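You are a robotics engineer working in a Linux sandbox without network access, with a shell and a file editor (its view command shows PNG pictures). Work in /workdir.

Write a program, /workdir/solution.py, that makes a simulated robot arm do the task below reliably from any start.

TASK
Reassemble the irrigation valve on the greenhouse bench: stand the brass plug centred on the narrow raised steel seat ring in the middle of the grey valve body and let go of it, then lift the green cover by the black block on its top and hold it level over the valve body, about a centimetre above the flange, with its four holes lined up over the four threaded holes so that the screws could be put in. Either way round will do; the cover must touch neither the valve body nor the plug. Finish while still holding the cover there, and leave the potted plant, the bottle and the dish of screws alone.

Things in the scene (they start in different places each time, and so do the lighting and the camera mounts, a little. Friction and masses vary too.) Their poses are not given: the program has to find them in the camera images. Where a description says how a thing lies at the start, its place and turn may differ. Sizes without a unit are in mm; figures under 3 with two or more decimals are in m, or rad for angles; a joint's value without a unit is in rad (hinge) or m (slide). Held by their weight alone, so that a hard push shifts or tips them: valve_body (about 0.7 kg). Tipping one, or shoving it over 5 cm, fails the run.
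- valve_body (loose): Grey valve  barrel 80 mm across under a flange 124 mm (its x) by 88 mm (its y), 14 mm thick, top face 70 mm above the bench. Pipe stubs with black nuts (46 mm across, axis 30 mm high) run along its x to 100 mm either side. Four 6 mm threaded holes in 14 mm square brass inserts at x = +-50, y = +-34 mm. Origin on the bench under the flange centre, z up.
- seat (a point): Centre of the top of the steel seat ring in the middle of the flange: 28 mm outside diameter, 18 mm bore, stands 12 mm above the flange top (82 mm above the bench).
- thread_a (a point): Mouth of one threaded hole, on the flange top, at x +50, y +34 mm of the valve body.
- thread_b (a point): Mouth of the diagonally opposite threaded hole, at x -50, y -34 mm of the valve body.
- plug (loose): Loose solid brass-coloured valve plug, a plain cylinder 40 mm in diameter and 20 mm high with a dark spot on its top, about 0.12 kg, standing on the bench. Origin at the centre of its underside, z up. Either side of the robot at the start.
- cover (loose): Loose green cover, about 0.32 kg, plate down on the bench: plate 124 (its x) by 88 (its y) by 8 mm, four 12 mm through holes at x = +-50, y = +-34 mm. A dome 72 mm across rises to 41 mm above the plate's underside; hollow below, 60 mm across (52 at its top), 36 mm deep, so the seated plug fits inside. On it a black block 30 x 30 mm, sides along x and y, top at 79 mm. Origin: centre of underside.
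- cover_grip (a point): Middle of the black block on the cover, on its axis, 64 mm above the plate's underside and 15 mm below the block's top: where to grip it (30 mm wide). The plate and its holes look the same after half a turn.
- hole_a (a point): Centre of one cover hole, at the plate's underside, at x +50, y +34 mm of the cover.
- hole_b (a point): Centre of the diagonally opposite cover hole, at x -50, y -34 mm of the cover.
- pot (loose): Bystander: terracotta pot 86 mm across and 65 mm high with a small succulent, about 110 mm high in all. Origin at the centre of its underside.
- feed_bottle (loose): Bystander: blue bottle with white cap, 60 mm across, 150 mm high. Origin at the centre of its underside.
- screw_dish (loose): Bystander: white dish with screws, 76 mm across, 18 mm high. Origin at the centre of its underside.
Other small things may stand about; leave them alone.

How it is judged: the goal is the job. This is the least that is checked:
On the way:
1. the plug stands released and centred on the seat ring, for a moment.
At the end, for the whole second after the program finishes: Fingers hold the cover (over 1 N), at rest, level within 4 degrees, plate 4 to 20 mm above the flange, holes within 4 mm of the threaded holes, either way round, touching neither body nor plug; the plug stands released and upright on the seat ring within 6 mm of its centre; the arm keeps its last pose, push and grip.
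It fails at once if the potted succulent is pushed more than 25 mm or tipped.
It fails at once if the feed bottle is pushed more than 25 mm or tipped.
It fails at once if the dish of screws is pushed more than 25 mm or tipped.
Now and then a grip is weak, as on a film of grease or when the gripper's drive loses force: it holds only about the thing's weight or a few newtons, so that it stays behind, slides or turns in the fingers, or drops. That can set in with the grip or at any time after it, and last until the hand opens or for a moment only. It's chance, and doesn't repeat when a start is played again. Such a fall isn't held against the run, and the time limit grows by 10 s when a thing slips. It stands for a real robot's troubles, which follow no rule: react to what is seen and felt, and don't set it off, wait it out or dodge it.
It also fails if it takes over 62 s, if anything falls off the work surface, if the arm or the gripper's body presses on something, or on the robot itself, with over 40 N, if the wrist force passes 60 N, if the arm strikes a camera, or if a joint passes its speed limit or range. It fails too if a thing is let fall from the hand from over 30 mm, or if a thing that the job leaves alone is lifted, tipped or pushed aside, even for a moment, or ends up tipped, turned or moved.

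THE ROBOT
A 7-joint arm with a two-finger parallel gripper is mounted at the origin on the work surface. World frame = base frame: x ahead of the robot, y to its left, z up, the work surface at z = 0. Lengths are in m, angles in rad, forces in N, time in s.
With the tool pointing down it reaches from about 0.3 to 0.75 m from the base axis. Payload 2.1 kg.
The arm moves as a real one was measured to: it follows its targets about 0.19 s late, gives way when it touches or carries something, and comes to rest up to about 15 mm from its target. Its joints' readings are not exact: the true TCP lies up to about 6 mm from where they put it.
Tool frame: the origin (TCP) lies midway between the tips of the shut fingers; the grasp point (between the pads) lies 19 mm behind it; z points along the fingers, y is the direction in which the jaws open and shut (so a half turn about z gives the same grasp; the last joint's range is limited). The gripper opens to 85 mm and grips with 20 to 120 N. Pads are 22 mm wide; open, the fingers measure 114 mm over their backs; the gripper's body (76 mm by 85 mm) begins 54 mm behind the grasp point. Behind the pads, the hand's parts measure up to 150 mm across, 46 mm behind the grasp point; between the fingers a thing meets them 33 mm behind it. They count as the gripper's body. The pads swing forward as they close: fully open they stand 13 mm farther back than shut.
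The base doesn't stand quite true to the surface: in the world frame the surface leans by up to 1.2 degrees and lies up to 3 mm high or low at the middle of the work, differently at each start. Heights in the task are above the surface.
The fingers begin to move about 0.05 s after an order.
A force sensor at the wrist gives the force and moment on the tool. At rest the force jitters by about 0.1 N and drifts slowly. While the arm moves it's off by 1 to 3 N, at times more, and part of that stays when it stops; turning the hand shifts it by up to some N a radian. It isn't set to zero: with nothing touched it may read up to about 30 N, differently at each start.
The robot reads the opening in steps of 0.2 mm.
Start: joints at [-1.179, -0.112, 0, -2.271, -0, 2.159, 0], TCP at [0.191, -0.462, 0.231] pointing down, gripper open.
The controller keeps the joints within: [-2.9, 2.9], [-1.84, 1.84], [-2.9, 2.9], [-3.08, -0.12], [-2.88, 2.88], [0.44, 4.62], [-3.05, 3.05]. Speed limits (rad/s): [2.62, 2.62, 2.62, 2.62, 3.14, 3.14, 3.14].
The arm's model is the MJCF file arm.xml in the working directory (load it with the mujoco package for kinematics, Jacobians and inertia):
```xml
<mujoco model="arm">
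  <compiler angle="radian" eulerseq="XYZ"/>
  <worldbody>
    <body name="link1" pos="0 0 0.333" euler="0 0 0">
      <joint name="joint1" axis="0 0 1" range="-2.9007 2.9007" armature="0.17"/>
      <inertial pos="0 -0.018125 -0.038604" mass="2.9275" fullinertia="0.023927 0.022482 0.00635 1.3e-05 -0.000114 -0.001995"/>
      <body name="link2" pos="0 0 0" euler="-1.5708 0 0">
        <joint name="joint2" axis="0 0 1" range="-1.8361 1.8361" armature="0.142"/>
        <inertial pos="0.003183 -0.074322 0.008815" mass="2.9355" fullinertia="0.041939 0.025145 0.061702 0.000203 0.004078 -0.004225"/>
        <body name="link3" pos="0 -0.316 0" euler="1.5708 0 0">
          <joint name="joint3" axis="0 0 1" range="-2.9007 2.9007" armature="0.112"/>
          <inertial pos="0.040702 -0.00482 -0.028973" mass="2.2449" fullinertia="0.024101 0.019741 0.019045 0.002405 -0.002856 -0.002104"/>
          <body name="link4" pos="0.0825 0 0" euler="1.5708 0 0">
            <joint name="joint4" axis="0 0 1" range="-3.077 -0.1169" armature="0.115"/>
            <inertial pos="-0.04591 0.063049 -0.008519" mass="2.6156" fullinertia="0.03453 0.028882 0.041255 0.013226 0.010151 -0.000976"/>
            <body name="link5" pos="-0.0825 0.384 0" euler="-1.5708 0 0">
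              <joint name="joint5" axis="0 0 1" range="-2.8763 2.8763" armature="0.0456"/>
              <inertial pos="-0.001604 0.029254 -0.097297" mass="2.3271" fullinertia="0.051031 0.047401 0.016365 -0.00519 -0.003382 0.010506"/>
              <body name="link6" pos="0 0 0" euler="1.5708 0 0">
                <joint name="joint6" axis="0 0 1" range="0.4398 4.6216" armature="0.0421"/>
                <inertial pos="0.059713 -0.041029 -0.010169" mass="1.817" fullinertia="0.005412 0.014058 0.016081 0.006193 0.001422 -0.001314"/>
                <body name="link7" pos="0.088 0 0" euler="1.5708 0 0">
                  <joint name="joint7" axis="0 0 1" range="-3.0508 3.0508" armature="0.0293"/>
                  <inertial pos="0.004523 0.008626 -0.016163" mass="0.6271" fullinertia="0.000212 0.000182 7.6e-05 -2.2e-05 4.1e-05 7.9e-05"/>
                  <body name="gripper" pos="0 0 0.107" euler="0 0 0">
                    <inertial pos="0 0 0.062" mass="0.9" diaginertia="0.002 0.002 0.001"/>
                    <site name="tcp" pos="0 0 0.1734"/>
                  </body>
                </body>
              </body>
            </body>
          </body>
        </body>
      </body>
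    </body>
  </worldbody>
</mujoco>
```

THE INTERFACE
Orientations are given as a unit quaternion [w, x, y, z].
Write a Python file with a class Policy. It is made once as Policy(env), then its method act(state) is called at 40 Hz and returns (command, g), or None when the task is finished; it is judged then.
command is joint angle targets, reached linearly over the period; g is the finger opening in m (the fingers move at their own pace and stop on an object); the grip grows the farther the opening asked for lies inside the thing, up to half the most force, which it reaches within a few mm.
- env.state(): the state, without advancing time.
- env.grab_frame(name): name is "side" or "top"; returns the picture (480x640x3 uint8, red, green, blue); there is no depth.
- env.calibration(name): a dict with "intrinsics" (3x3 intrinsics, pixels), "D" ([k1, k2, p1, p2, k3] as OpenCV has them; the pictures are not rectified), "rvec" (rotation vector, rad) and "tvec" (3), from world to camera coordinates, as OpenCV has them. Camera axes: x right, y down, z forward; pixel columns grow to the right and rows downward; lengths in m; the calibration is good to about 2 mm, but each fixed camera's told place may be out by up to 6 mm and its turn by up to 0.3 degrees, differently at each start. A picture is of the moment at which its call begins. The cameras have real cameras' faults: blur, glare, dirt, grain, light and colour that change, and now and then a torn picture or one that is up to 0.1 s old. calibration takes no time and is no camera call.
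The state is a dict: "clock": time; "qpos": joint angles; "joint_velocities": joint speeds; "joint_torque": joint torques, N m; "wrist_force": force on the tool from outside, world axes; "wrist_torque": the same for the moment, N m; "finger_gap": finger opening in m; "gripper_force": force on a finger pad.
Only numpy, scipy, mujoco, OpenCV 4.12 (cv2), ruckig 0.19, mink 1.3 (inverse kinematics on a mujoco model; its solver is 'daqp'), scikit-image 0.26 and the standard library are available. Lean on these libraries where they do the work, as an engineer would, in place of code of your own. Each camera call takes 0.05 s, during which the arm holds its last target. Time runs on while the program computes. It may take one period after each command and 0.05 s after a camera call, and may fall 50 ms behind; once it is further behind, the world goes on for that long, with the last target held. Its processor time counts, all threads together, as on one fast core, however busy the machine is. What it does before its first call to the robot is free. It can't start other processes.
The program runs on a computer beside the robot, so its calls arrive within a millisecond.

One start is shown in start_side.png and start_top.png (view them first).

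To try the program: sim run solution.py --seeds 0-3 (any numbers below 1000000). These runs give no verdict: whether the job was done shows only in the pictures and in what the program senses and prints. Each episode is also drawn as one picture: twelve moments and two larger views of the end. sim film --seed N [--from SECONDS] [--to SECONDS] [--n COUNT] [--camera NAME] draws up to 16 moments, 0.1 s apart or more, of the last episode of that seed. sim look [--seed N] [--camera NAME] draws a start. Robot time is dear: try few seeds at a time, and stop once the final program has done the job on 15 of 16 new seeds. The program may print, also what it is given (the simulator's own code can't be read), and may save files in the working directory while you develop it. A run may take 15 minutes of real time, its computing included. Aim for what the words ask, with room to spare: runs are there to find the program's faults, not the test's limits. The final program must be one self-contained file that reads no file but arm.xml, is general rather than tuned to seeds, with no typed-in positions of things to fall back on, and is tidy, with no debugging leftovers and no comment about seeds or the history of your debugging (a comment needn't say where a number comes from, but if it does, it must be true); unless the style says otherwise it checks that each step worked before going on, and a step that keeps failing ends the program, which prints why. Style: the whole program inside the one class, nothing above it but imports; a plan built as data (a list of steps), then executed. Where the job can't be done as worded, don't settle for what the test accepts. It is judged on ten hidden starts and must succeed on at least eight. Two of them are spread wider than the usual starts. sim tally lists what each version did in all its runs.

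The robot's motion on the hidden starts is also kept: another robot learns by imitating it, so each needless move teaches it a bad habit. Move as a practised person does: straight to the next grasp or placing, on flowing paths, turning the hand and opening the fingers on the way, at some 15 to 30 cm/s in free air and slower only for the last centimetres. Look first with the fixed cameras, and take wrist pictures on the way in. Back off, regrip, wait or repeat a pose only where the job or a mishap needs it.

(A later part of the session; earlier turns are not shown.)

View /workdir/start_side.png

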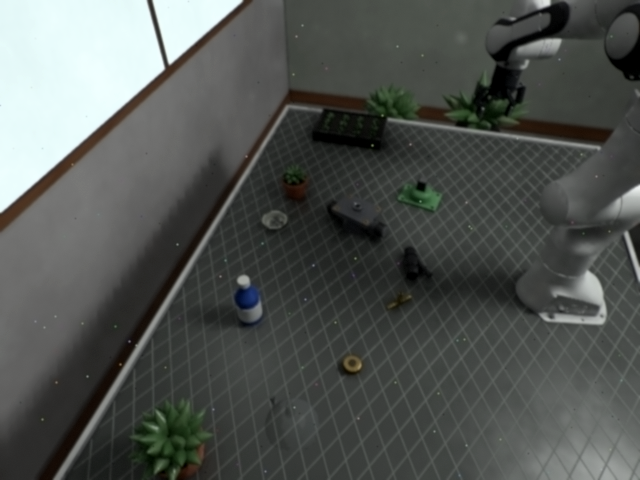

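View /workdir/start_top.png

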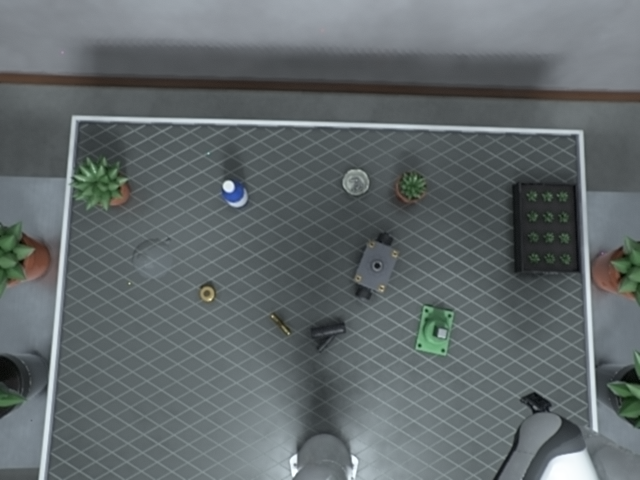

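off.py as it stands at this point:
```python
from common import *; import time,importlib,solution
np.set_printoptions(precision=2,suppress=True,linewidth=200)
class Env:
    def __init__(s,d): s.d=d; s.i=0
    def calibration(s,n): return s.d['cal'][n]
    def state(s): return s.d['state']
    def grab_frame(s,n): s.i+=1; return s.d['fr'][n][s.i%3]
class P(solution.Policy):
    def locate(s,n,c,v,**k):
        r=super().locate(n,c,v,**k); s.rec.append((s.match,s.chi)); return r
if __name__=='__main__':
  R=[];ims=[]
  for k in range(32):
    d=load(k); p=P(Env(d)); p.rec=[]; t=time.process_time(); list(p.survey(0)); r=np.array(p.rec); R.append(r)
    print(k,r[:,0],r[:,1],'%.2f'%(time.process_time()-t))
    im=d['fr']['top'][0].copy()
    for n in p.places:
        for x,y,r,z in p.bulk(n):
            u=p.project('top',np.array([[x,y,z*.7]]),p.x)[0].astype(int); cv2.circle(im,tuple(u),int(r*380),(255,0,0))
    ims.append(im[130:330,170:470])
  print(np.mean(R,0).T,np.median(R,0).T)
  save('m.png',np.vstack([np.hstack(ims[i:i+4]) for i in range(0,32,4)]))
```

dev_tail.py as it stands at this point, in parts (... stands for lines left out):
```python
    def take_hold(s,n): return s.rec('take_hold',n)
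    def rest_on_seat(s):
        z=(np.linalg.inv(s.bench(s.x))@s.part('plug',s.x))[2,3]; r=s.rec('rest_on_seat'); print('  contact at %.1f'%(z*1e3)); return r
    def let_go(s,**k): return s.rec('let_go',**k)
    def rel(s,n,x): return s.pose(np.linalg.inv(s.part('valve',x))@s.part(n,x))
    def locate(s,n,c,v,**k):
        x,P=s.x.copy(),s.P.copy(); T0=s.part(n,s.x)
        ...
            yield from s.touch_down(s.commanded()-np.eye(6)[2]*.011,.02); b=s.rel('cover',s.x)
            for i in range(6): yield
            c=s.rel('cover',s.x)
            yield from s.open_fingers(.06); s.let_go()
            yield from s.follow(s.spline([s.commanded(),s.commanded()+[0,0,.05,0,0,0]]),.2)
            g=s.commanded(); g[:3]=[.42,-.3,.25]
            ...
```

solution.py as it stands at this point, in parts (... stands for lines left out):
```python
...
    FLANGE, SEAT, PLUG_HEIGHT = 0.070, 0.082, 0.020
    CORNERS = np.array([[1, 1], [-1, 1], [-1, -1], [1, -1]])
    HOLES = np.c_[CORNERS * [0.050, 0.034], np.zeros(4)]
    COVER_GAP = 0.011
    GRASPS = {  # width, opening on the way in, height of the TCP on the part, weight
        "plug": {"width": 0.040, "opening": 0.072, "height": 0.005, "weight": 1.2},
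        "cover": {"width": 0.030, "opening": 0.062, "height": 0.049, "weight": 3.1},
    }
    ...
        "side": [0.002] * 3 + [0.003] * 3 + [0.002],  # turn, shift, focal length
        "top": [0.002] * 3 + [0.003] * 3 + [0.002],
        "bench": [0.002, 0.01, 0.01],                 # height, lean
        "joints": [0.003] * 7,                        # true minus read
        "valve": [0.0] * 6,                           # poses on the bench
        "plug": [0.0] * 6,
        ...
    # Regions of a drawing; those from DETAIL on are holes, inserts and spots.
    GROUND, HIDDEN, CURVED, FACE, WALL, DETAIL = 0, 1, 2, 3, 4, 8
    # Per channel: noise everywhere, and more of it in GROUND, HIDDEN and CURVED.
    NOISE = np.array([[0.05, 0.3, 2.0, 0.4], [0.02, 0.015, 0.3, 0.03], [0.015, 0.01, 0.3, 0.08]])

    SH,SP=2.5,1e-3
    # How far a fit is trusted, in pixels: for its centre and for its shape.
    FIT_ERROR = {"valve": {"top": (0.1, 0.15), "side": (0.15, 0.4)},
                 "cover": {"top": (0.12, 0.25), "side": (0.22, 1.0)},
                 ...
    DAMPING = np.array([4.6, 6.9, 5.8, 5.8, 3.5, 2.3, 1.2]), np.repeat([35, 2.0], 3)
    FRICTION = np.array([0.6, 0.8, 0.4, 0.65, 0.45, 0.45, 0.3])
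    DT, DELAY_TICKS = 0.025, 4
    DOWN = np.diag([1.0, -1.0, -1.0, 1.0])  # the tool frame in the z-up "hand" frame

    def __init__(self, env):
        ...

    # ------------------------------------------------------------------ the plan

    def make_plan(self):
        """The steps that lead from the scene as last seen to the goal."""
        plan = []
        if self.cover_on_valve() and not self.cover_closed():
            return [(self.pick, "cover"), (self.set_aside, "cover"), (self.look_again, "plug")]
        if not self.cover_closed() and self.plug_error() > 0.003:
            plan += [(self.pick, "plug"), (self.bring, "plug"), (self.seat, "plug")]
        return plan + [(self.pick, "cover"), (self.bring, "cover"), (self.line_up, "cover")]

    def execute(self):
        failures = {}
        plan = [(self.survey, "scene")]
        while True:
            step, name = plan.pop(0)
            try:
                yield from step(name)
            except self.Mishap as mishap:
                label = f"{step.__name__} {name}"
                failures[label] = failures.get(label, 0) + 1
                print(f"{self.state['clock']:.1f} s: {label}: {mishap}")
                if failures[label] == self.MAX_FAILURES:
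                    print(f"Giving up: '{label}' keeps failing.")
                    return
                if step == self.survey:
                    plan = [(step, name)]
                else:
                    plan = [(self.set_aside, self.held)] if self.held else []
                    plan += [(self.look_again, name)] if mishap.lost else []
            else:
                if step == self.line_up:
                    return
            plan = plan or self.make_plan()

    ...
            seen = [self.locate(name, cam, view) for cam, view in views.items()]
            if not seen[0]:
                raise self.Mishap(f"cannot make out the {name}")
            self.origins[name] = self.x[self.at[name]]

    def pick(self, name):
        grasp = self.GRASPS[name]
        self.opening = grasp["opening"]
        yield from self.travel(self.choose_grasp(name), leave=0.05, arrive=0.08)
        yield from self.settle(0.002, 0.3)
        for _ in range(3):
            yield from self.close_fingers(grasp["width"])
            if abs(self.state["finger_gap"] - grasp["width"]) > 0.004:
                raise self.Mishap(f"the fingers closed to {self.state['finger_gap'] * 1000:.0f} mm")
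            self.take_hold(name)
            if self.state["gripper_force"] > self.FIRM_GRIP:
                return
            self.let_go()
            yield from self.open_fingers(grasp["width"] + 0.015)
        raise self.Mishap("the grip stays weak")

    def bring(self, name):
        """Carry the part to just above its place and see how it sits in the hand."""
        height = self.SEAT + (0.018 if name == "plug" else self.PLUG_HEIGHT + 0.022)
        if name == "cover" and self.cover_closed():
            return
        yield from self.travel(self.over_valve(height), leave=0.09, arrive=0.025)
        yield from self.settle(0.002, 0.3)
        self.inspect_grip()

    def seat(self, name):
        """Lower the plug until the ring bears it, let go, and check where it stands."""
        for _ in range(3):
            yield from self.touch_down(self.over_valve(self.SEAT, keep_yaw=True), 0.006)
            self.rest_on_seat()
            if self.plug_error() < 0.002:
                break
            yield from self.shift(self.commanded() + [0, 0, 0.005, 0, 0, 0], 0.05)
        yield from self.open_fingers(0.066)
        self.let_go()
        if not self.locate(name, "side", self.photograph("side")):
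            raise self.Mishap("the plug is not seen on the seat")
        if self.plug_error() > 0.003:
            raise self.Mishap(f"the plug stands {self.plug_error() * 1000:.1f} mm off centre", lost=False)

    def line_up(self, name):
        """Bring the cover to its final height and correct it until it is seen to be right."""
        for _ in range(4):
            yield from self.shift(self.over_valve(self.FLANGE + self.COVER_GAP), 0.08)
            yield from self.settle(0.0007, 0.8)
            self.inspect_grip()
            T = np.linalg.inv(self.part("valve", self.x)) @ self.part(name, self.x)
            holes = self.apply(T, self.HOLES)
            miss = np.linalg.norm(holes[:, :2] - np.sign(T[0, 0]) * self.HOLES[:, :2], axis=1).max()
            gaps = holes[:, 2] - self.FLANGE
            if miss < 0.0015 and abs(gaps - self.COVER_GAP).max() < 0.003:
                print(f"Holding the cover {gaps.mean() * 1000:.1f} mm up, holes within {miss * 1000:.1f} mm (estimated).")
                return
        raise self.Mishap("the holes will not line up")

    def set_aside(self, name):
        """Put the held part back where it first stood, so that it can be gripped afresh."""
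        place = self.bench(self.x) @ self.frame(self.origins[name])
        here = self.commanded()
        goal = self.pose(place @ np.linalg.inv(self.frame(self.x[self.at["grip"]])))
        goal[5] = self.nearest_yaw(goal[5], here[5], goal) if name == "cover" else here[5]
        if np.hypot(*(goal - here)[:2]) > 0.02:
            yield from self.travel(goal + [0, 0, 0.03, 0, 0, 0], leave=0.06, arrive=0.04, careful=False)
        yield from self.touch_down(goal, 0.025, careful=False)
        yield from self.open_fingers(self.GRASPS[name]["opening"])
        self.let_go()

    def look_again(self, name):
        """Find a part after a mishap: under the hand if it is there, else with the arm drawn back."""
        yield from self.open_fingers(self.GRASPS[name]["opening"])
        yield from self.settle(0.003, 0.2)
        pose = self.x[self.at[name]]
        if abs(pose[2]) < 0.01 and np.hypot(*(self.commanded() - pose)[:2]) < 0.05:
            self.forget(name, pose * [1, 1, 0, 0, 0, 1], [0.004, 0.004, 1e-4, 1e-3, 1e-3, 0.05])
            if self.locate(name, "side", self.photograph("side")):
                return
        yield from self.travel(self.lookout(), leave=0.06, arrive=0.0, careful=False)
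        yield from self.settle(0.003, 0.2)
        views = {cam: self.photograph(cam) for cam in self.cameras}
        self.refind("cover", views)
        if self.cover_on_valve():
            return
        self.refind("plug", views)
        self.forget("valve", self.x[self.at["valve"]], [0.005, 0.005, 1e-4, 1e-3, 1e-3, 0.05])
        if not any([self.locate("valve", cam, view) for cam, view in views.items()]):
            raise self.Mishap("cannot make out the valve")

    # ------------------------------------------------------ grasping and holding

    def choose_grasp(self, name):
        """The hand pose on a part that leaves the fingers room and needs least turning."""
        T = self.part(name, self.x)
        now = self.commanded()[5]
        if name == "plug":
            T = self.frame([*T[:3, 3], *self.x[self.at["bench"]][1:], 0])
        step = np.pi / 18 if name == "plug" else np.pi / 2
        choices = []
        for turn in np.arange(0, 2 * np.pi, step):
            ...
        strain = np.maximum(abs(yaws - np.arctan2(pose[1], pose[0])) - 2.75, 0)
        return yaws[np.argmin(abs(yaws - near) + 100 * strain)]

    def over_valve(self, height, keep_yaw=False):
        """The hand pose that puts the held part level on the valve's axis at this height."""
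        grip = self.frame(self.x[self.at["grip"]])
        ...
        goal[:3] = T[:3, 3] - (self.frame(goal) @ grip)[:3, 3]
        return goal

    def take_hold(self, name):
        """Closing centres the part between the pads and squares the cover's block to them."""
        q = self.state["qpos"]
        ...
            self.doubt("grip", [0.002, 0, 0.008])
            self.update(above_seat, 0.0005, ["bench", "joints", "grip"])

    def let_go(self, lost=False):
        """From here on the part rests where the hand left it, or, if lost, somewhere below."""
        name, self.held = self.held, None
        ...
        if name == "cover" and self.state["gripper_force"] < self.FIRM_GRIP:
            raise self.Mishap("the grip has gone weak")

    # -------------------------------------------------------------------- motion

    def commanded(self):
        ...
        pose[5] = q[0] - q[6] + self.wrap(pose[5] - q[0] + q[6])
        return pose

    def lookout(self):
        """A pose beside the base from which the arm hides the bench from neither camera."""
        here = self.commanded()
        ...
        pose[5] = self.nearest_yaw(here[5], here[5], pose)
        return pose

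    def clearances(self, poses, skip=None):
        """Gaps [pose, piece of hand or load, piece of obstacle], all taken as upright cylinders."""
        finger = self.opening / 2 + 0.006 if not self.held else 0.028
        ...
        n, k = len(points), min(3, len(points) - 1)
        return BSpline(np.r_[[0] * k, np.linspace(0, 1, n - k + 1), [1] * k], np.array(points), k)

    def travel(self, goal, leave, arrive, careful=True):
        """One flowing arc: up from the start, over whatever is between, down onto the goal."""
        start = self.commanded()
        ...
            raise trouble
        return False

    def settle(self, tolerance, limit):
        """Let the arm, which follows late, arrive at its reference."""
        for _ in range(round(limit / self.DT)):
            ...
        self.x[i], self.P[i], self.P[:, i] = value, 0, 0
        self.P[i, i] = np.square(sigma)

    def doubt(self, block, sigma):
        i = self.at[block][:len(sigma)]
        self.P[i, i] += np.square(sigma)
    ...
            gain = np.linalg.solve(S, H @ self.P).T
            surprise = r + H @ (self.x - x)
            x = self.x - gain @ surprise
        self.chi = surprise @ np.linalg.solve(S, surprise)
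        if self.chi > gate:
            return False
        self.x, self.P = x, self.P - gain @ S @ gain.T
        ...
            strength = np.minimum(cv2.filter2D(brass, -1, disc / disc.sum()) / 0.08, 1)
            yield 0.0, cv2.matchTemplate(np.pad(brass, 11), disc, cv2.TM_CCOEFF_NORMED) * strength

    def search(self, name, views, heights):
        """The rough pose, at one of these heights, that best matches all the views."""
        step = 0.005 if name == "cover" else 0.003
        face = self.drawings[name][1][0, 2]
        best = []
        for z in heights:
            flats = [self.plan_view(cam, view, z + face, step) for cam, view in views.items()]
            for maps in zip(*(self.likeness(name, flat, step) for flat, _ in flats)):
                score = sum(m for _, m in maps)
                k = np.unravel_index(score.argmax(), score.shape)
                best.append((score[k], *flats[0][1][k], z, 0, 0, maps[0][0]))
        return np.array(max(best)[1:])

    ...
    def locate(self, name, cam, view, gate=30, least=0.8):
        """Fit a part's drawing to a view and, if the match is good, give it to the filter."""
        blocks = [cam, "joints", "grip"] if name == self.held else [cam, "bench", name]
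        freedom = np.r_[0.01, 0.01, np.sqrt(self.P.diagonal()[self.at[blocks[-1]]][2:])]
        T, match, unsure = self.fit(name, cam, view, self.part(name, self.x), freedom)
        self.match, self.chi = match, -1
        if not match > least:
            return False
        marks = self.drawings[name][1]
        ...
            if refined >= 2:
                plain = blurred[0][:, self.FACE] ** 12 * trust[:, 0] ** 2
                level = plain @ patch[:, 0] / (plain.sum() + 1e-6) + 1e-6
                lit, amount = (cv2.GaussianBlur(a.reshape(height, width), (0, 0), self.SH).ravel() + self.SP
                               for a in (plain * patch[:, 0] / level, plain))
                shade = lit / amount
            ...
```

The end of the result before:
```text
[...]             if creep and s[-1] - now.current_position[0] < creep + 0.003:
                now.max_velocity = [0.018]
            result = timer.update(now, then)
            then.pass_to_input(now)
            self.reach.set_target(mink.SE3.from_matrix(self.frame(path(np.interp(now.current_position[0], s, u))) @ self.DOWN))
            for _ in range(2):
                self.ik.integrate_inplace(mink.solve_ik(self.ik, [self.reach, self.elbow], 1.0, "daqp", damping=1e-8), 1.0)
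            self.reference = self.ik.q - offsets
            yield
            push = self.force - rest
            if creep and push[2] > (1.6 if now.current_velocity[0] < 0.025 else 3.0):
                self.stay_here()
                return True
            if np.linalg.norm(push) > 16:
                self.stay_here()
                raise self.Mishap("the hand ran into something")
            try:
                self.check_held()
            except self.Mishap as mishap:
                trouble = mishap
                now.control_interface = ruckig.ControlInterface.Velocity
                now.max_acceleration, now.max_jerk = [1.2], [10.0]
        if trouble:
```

```bash
cd /workdir; python - <<'E'
s=open('solution.py').read()
def rep(a,b):
    global s
    assert s.count(a)==1,(s.count(a),a); s=s.replace(a,b)
def block(a,b,new):
    global s
    i=s.index(a); j=s.index(b,i); s=s[:i]+new+s[j:]
rep("    SH,SP=2.5,1e-3\n    # How far","    # How far"); rep("0.3, 0.08]])\n\n","0.3, 0.08]])\n")
rep("self.SH).ravel() + self.SP","2.5).ravel() + 1e-3")
rep('"joints": [0.003] * 7,                        #','"joints": [0.0035] * 6 + [0.0025],            #')
rep("    COVER_GAP = 0.011\n","    COVER_GAP = 0.011\n    PLUG_TOLERANCE, HOLE_TOLERANCE = 0.003, 0.0015\n")
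rep("  # width, opening on the way in, height of the TCP on the part, weight","  # opening: on the way in; height: of the TCP over the part's underside")
block("    def make_plan","    def execute",'''    def make_plan(self):
        """The steps that lead from the scene as last seen to the goal."""
        if self.cover_closed():
            return [(self.pick, "cover"), (self.line_up, "cover")]
        if self.cover_on_valve():
            return [(self.pick, "cover"), (self.set_aside, "cover"), (self.look_around, "scene")]
        plug_steps = [(self.pick, "plug"), (self.bring, "plug"), (self.seat, "plug")]
        cover_steps = [(self.pick, "cover"), (self.bring, "cover"), (self.line_up, "cover")]
        return cover_steps if self.plug_error() < self.PLUG_TOLERANCE else plug_steps + cover_steps

    def make_remedy(self, step, name, mishap):
        """The steps that clear up after a failed one."""
        if name == "scene":
            return [(step, name)]
        remedy = [(self.set_aside, name)] if self.held else []
        return remedy + [(self.look_for, name)] if mishap.lost else remedy

''')
block("                if step == self.survey:","            else:\n                if step == self.line_up",'''                plan = self.make_remedy(step, name, mishap)
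''')
rep("self.origins[name] = self.x[self.at[name]]","self.origins[name] = self.frame(self.x[self.at[name]])")
block("    def pick(self","    def line_up",'''    def pick(self, name):
        """Go to a part and close on it; a grip that comes out weak is made again."""
        grasp = self.GRASPS[name]
        self.opening = grasp["opening"]
        yield from self.travel(self.choose_grasp(name), leave=0.05 if self.commanded()[2] < 0.2 else 0, arrive=0.08)
        yield from self.settle(0.002, 0.3)
        for _ in range(3):
            yield from self.close_fingers(grasp["width"])
            if abs(self.state["finger_gap"] - grasp["width"]) > 0.004:
                raise self.Mishap(f"the fingers closed to {self.state['finger_gap'] * 1000:.0f} mm")
            if self.state["gripper_force"] > self.FIRM_GRIP:
                return self.take_hold(name)
            print(f"{self.state['clock']:.1f} s: pick {name}: the grip is weak, closing again")
            yield from self.open_fingers(grasp["width"] + 0.015)
        raise self.Mishap("the grip stays weak")

    def bring(self, name):
        """Carry the part to just above its place and see how it sits in the hand."""
        height = self.SEAT + (0.018 if name == "plug" else self.PLUG_HEIGHT + 0.022)
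        yield from self.travel(self.over_valve(height), leave=0.09, arrive=0.025)
        yield from self.settle(0.002, 0.3)
        self.inspect_grip()

    def seat(self, name):
        """Lower the plug until the ring bears it, let go, and check where it stands."""
        for attempt in range(3):
            if attempt:
                yield from self.shift(self.commanded() + 0.005 * self.UP, 0.05)
            if not (yield from self.touch_down(self.over_valve(self.SEAT), 0.006)):
                raise self.Mishap("the seat was not felt")
            self.rest_on_seat()
            if self.plug_error() < 0.7 * self.PLUG_TOLERANCE:
                break
        yield from self.let_go(self.GRASPS["cover"]["opening"])
        if not self.locate(name, "side", self.photograph("side")):
            raise self.Mishap("the plug is not seen on the seat")
        if self.plug_error() >= self.PLUG_TOLERANCE:
            raise self.Mishap(f"the plug stands {self.plug_error() * 1000:.1f} mm off centre", lost=False)

''')
rep("if miss < 0.0015 and","if miss < self.HOLE_TOLERANCE and")
rep("self.settle(0.0007, 0.8)","self.settle(0.0008, 0.7)")
block("    def set_aside","    # ------------------------------------------------------ grasping",'''    def set_aside(self, name):
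        """Put the held part back where it first stood, so that it can be gripped afresh."""
        goal = self.hand_for(self.bench(self.x) @ self.origins[name], self.commanded()[5])
        if np.hypot(*(goal - self.commanded())[:2]) > 0.02:
            enclosed = -self.clearances(self.commanded()[None]).min()
            if enclosed > 0:
                yield from self.shift(self.commanded() + (enclosed + 0.02) * self.UP, 0.08, firm=False)
            yield from self.travel(goal + 0.03 * self.UP, leave=0.04, arrive=0.04, firm=False)
        yield from self.touch_down(goal, 0.025, firm=False)
        yield from self.let_go(self.GRASPS[name]["opening"])

    def look_for(self, name):
        """Find a part on the bench below the hand; if it may be on the valve, look around."""
        self.opening = self.GRASPS[name]["opening"]
        yield from self.settle(0.003, 0.3)
        below = self.commanded()[:2]
        at_origin = np.hypot(*(below - self.origins[name][:2, 3])) < 0.04
        if at_origin or np.hypot(*(below - self.x[self.at["valve"]][:2])) > 0.2:
            view = self.photograph("side")
            self.forget(name, self.search(name, {"side": view}, [0.0], below), self.STANDING)
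            if self.locate(name, "side", view, least=0.93) and self.spread(name)[:2].max() < 0.003:
                return
        yield from self.look_around("scene")

    def look_around(self, _):
        """Draw the arm back to where it started, clear of both cameras, and find the parts anew."""
        lookout = np.r_[self.start[:3, 3], 0, 0, self.commanded()[5]]
        lookout[5] = np.clip(lookout[5], *np.arctan2(lookout[1], lookout[0]) + np.array([-2.7, 2.7]))
        if np.linalg.norm((lookout - self.commanded())[:3]) > 0.01:
            yield from self.travel(lookout, leave=0.08, arrive=0)
        yield from self.settle(0.003, 0.2)
        views = {cam: self.photograph(cam) for cam in self.cameras}
        self.refind("cover", views)
        if self.cover_on_valve():
            return
        self.refind("plug", views)
        self.doubt("valve", [0.005, 0.005, 0, 0, 0, 0.05])
        if not any([self.locate("valve", cam, view) for cam, view in views.items()]):
            raise self.Mishap("cannot make out the valve")

''')
block("    def over_valve","    def take_hold",'''    def over_valve(self, height):
        """The hand pose that puts the held part level on the valve's axis at this height."""
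        T = self.part("valve", self.x) @ self.frame(height * self.UP)
        now = self.commanded()[5]
        return self.hand_for(T, self.viewing_yaw(now) if self.held == "plug" else now)

    def hand_for(self, T, yaw):
        """The hand pose that puts the held part at T: the cover either way round, the plug at any yaw."""
        grip = self.frame(self.x[self.at["grip"]])
        if self.held == "plug":
            goal = np.r_[0, 0, 0, self.x[self.at["bench"]][1:], yaw]
            goal[:3] = T[:3, 3] - (self.frame(goal) @ grip)[:3, 3]
            return goal
        goals = [self.pose(T @ self.frame([0, 0, 0, 0, 0, turn]) @ np.linalg.inv(grip)) for turn in (0, np.pi)]
        yaw = self.nearest_yaw(goals[0][5], yaw, goals[0])
        return np.r_[max(goals, key=lambda goal: np.cos(goal[5] - yaw))[:5], yaw]

''')
block("    def let_go","    # -------------------------------------------------------------------- motion",'''    def let_go(self, opening):
        """Open the fingers; from here on the part rests where the hand left it."""
        name, q, self.held = self.held, self.state["qpos"], None

        def on_bench(x):
            return self.pose(np.linalg.inv(self.bench(x)) @ self.hand(x, q) @ self.frame(x[self.at["grip"]]))

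        self.forget(name, on_bench(self.x), [0.05] * 3 + [0.3] * 3)
        self.update(lambda x: self.wrap(x[self.at[name]] - on_bench(x)),
                    [0.0008, 0.0008, 0.0003, 0.005, 0.005, 0.01], ["bench", "joints", name, "grip"])
        yield from self.open_fingers(opening)

    def grip_trouble(self, firm=True):
        """What the fingers feel to be wrong, if anything. A plug well on its way may do with a weak grip."""
        name = self.held
        if name is None:
            return None
        if self.state["finger_gap"] < self.GRASPS[name]["width"] - 0.005:
            self.held = None
            return "it slipped out of the fingers"
        if firm and self.state["gripper_force"] < self.FIRM_GRIP:
            if name == "cover" or np.hypot(*(self.commanded()[:2] - self.origins[name][:2, 3])) < 0.02:
                return "the grip has gone weak"
        return None

    def inspect_grip(self):
        """Measure the held part with the side camera. A plug may have slid; the cover must not."""
        name = self.held
        view = self.photograph("side")
        if trouble := self.grip_trouble():
            raise self.Mishap(trouble)
        self.doubt("grip", [0.0003] * 3)
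        if name == "cover":
            expected = self.part(name, self.x)
            seen, _, _ = self.fit(name, "side", view, expected, [0.01, 0.01, 0.002, 0.06, 0.06, 0.03])
            if seen[:3, 2] @ expected[:3, 2] < np.cos(np.radians(4.5)):
                raise self.Mishap("it has turned in the fingers")
        elif self.locate(name, "side", view, gate=12):
            return
        else:
            self.doubt("grip", [0.002, 0, 0.008])
        if not self.locate(name, "side", view, gate=20):
            raise self.Mishap("it has moved in the fingers")

''')
block("    def lookout","    def clearances","")
rep("    DOWN = np.diag","    UP = np.eye(6)[2]\n    DOWN = np.diag")
block("    def travel","    def settle",'''    def travel(self, goal, leave, arrive, firm=True):
        """One flowing arc: up from the start, as low as may be over what is between, down onto the goal."""
        start = self.commanded()
        span = np.hypot(*(goal - start)[:2])
        if span < 0.015 and abs(goal[5] - start[5]) < 0.3:
            return (yield from self.shift(goal, 0.15, firm))
        axis = np.r_[self.frame(goal)[:3, 2], 0, 0, 0]
        corner = 0.15 / max(span, 0.4)
        for cruise, steep in itertools.product(np.arange(0.0, 0.31, 0.01), (False, True)):
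            a, b = start + leave * self.UP, goal + arrive * axis
            between = [a + f * (b - a) for f in (corner, 1 - corner)]
            for p in between:
                p[2] = max(p[2], b[2], cruise)
                p[:2] *= max(1.0, 0.36 / np.hypot(*p[:2]))
            for p in (a, b):
                p[2] = max(p[2], cruise - 0.01)
            rise = [(start + a) / 2] * steep + [a] if leave else []
            fall = [b, (b + goal) / 2] if arrive else []
            path = self.spline([start, *rise, *between, *fall, goal])
            gaps = self.clearances(path(np.linspace(0, 1, 80)))
            if (gaps >= np.minimum(np.minimum(gaps[0], gaps[-1]) - 0.003, 0.02)).all():
                break
        yield from self.follow(path, 0.26, firm)

    def shift(self, goal, speed, firm=True):
        """A short move down or up that does its sideways part at the upper end."""
        start = self.commanded()
        lower = goal if goal[2] < start[2] else start
        lined = [np.r_[lower[:2], start[2] + f * (goal[2] - start[2]), lower[3:]] for f in (0.33, 0.67)]
        yield from self.follow(self.spline([start, *lined, goal]), speed, firm)

    def touch_down(self, goal, doubt, firm=True):
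        """Lower the load onto a surface expected at goal, creeping from `doubt` above it. True if felt."""
        start, beyond = self.commanded(), 0.012
        lined = np.r_[goal[:2], (start[2] + goal[2]) / 2, goal[3:]]
        ahead = [goal - f * beyond * self.UP for f in (0, 0.5, 1)]
        path = self.spline([start, (start + 2 * lined) / 3, lined, *ahead])
        return (yield from self.follow(path, 0.06, firm, creep=doubt + beyond))

    def follow(self, path, speed, firm=True, creep=0.0):
        """Run along a path, braking if something is hit or the load is lost or (with `firm`) weakly held.

        With `creep`, that much of the end is taken slowly and a light touch from
        below ends the move; the result tells whether it did.
        """
        u = np.linspace(0, 1, 400)
        s = np.r_[0, np.cumsum(np.linalg.norm(np.diff(path(u), axis=0) * [1, 1, 1, 0.2, 0.2, 0.2], axis=1))]
        timer, now, then = ruckig.Ruckig(1, self.DT), ruckig.InputParameter(1), ruckig.OutputParameter(1)
        now.target_position, now.max_velocity = [s[-1]], [speed]
        now.max_acceleration, now.max_jerk = [0.6 if speed > 0.1 else 0.3], [3.0]
        offsets = self.x[self.at["joints"]]
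        self.ik.update(self.trail[-1] + offsets)
        rest, touches, trouble, result = self.force.copy(), 0, None, ruckig.Result.Working
        while result == ruckig.Result.Working:
            if creep and s[-1] - now.current_position[0] < creep + 0.003:
                now.max_velocity = [0.018]
            result = timer.update(now, then)
            then.pass_to_input(now)
            self.reference = self.solve_joints(path(np.interp(now.current_position[0], s, u))) - offsets
            yield
            push = self.force - rest
            rest += 0.02 * push
            touches = touches + 1 if push[2] > (1.4 if now.current_velocity[0] < 0.025 else 2.8) else 0
            if creep and touches == 2 and not trouble:
                self.stay_here()
                return True
            if np.linalg.norm(push) > 15:
                self.stay_here()
                raise self.Mishap("the hand ran into something")
            trouble = self.grip_trouble(firm) or trouble
            if trouble:
                now.control_interface = ruckig.ControlInterface.Velocity
                now.max_acceleration, now.max_jerk = [1.2], [10.0]
        if trouble:
            raise self.Mishap(trouble)
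        return False

    def solve_joints(self, pose):
        self.reach.set_target(mink.SE3.from_matrix(self.frame(pose) @ self.DOWN))
        for _ in range(2):
            change = mink.solve_ik(self.ik, [self.reach, self.elbow], 1.0, "daqp", damping=1e-6)
            self.ik.integrate_inplace(change, 1.0)
        return self.ik.q

''')
rep('''    def doubt(self''','''    def spread(self, block):
        return np.sqrt(self.P.diagonal()[self.at[block]])

    def doubt(self''')
rep("np.sqrt(self.P.diagonal()[self.at[blocks[-1]]][2:])]","self.spread(blocks[-1])[2:]]")
rep('''    def search(self, name, views, heights):
        """The rough pose, at one of these heights, that best matches all the views."""''','''    def search(self, name, views, heights, near=None):
        """The rough pose, at one of these heights and perhaps near a spot, that best matches all the views."""''')
rep('''            for maps in zip(''','''            grid = flats[0][1]
            allowed = True if near is None else np.linalg.norm(grid - near, axis=2) < 0.1
            for maps in zip(''')
rep("score = sum(m for _, m in maps)","score = sum(m for _, m in maps) * allowed")
rep("*flats[0][1][k], z","*grid[k], z")
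rep("        self.match, self.chi = match, -1\n","")
rep('''        self.chi = surprise @ np.linalg.solve(S, surprise)
        if self.chi > gate:''','''        if surprise @ np.linalg.solve(S, surprise) > gate:''')
open('solution.py','w').write(s)

d=open('dev_tail.py').read()
d=d.replace("    def let_go(s,**k): return s.rec('let_go',**k)\n","""    def let_go(s,o):
        s.ev.append(('let_go',(o,),{},s.state,len(s.photos))); return super().let_go(o)
    def fit(s,*a):
        r=super().fit(*a); s.match=r[1]; s.chi=-1; return r
""").replace("yield from s.open_fingers(.06); s.let_go()","yield from s.let_go(.06)")
open('dev_tail.py','w').write(d)
E
cat > go.sh <<'E'
(sed 's/if surprise @ np.linalg.solve(S, surprise) > gate/self.chi = surprise @ np.linalg.solve(S, surprise)\n        if self.chi > gate/' solution.py; sed "s/TRUTH_FLAG/${2:-0}/" dev_tail.py; cat ${3:-/dev/null}) > dev.py; sim run dev.py --seeds $1 | grep -v "drawn\|printed"
E
cat > t17.py <<'E'
from off import Env,load,np,plot,time,cv2,save; import solution
class K(solution.Policy):
    def follow(s,path,speed,firm=True,creep=0):
        P=path(np.linspace(0,1,200)); s.ik.update(s.trail[-1]+s.x[s.at['joints']]); Q=np.array([s.solve_joints(p) for p in P]); s.paths.append(P)
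        s.info.append([P[:,2].max()*1e3,s.clearances(P).min()*1e3,abs(P[-1,5]-P[0,5])]); s.Q.append(Q)
        s.state=dict(s.state,qpos=Q[-1]-s.x[s.at['joints']]); s.stay_here(); yield
        return True
    def inspect_grip(s): pass
    def settle(s,*a): yield
    def close_fingers(s,w): s.state=dict(s.state,finger_gap=w,gripper_force=60); yield
    def open_fingers(s,w): s.opening=w; yield
    def locate(s,n,*a,**k): return super().locate(n,*a,**k) if not s.paths else True
im=np.full((1600,1600,3),255,'u1')
for k in range(32):
    p=K(Env(load(k))); p.paths=[];p.info=[];p.Q=[]; t=time.process_time()
    import io,contextlib
    with contextlib.redirect_stdout(io.StringIO()): list(p.execute())
    I=np.array(p.info)[[0,1,3,4]]; Q=np.concatenate(p.Q)
    print(k,len(p.paths),'zmax',I[:,0].round(),'gap',I[:,1].round(),'turn',I[:,2],'q4min %.2f q7 %.2f q3 %.3f'%(Q[:,3].min(),abs(Q[:,6]).max(),abs(Q[:,2]).max()))
    for P,c in zip(p.paths,[(200,200,200),(255,0,0),(0,0,0),(0,0,255),(0,160,0),(0,0,0)]):
        cv2.polylines(im,[np.c_[k%4*400+200-P[:,1]*450,k//4*200+180-P[:,2]*450].astype('i4')],False,c,1,cv2.LINE_AA)
save('m.png',im)
E
OMP_NUM_THREADS=1 python t17.py
```

View /workdir/m.png

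```text
0 6 zmax [232. 130. 125. 198.] gap [ 9. 18.  2. 22.] turn [0.04 0.   0.18 1.02] q4min -2.77 q7 2.16 q3 0.000
1 6 zmax [232. 130. 128. 198.] gap [ 9. 18.  2. 22.] turn [0.04 0.   0.24 0.34] q4min -2.98 q7 1.86 q3 0.000
2 6 zmax [232. 129. 125. 197.] gap [ 9. 18.  3. 22.] turn [0.04 0.   0.46 0.36] q4min -2.78 q7 1.80 q3 0.000
3 6 zmax [232. 130. 129. 198.] gap [ 9. 18.  3. 22.] turn [0.04 0.03 0.19 0.64] q4min -2.74 q7 1.58 q3 0.000
4 6 zmax [232. 130. 129. 198.] gap [ 9. 18.  3. 22.] turn [0.04 0.   0.54 0.28] q4min -2.70 q7 1.57 q3 0.000
5 6 zmax [232. 131. 132. 199.] gap [ 9. 18.  3. 22.] turn [0.04 0.   0.11 0.46] q4min -2.60 q7 1.98 q3 0.000
6 6 zmax [232. 130. 127. 198.] gap [ 9. 18.  3. 22.] turn [0.04 0.   0.79 1.42] q4min -2.89 q7 1.79 q3 0.000
7 6 zmax [232. 130. 129. 197.] gap [ 5.  5.  3. 22.] turn [0.22 0.   0.78 0.69] q4min -2.55 q7 2.69 q3 0.000
8 6 zmax [232. 130. 129. 198.] gap [ 9. 18.  3. 22.] turn [0.04 0.   0.03 1.07] q4min -2.34 q7 1.84 q3 0.000
9 6 zmax [232. 130. 129. 198.] gap [ 9. 18.  3. 22.] turn [0.04 0.02 0.93 0.98] q4min -2.48 q7 1.50 q3 0.000
10 6 zmax [232. 129. 127. 197.] gap [ 9. 18.  2. 22.] turn [0.04 0.   0.07 0.94] q4min -2.84 q7 1.52 q3 0.000
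11 6 zmax [232. 130. 126. 197.] gap [ 9. 18.  3. 22.] turn [0.04 0.01 0.14 0.94] q4min -2.44 q7 2.25 q3 0.000
12 6 zmax [232. 130. 131. 198.] gap [ 9. 18.  3. 22.] turn [0.04 0.   0.52 0.16] q4min -2.81 q7 1.85 q3 0.000
13 6 zmax [232. 130. 126. 198.] gap [ 9. 18.  3. 22.] turn [0.04 0.   0.48 0.1 ] q4min -2.89 q7 1.87 q3 0.000
14 6 zmax [232. 131. 128. 229.] gap [ 9. 18.  1. 19.] turn [1.26 1.   0.61 1.19] q4min -2.45 q7 2.20 q3 0.000
15 6 zmax [232. 129. 131. 197.] gap [ 9. 18.  3. 22.] turn [0.04 0.02 0.27 0.51] q4min -2.47 q7 1.41 q3 0.000
16 6 zmax [232. 130. 131. 198.] gap [ 9. 18.  2. 22.] turn [0.04 0.   0.18 0.89] q4min -2.73 q7 1.67 q3 0.000
17 6 zmax [232. 200. 132. 198.] gap [ 7.  7.  3. 22.] turn [0.74 0.31 0.49 0.59] q4min -2.37 q7 1.68 q3 0.000
18 6 zmax [232. 170. 129. 197.] gap [ 9. 18.  2. 22.] turn [0.04 0.   0.59 0.22] q4min -2.40 q7 1.38 q3 0.000
19 6 zmax [232. 131. 133. 229.] gap [ 9. 18.  2. 20.] turn [0.04 0.   0.62 0.17] q4min -2.51 q7 2.42 q3 0.000
20 6 zmax [232. 130. 127. 198.] gap [ 9. 18.  2. 20.] turn [0.04 0.   0.27 0.06] q4min -2.32 q7 1.98 q3 0.000
21 6 zmax [232. 130. 130. 198.] gap [ 9. 18.  3. 22.] turn [0.57 0.13 0.44 0.77] q4min -2.32 q7 1.62 q3 0.000
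22 6 zmax [232. 129. 130. 197.] gap [ 9. 18.  1. 22.] turn [0.04 0.   0.96 1.16] q4min -2.59 q7 1.45 q3 0.000
23 6 zmax [232. 130. 130. 198.] gap [ 9. 18.  1. 21.] turn [0.04 0.   0.15 0.68] q4min -2.70 q7 1.71 q3 0.000
24 6 zmax [232. 131. 126. 199.] gap [ 9. 18.  2. 22.] turn [0.04 0.04 0.27 0.57] q4min -2.76 q7 1.64 q3 0.000
25 6 zmax [232. 130. 131. 198.] gap [ 9. 18.  2. 22.] turn [0.04 0.   0.56 1.04] q4min -2.85 q7 1.79 q3 0.000
26 6 zmax [232. 130. 127. 198.] gap [ 9. 18.  3. 22.] turn [0.04 0.04 0.13 0.23] q4min -2.43 q7 1.71 q3 0.000
27 6 zmax [232. 130. 126. 249.] gap [ 9. 18.  2. 18.] turn [0.04 0.   0.6  0.45] q4min -2.85 q7 1.87 q3 0.000
28 6 zmax [232. 130. 128. 198.] gap [ 9. 18.  3. 13.] turn [0.04 0.   0.4  0.35] q4min -2.92 q7 1.91 q3 0.000
29 6 zmax [232. 129. 131. 197.] gap [ 9. 18.  3. 22.] turn [0.04 0.   0.61 1.6 ] q4min -2.86 q7 1.78 q3 0.000
30 6 zmax [232. 130. 127. 198.] gap [ 9. 18.  3. 22.] turn [0.04 0.   0.11 1.42] q4min -2.50 q7 1.81 q3 0.000
31 6 zmax [232. 131. 139. 229.] gap [ 9. 18.  1. 22.] turn [0.04 0.   0.49 1.69] q4min -2.93 q7 1.71 q3 0.000
```

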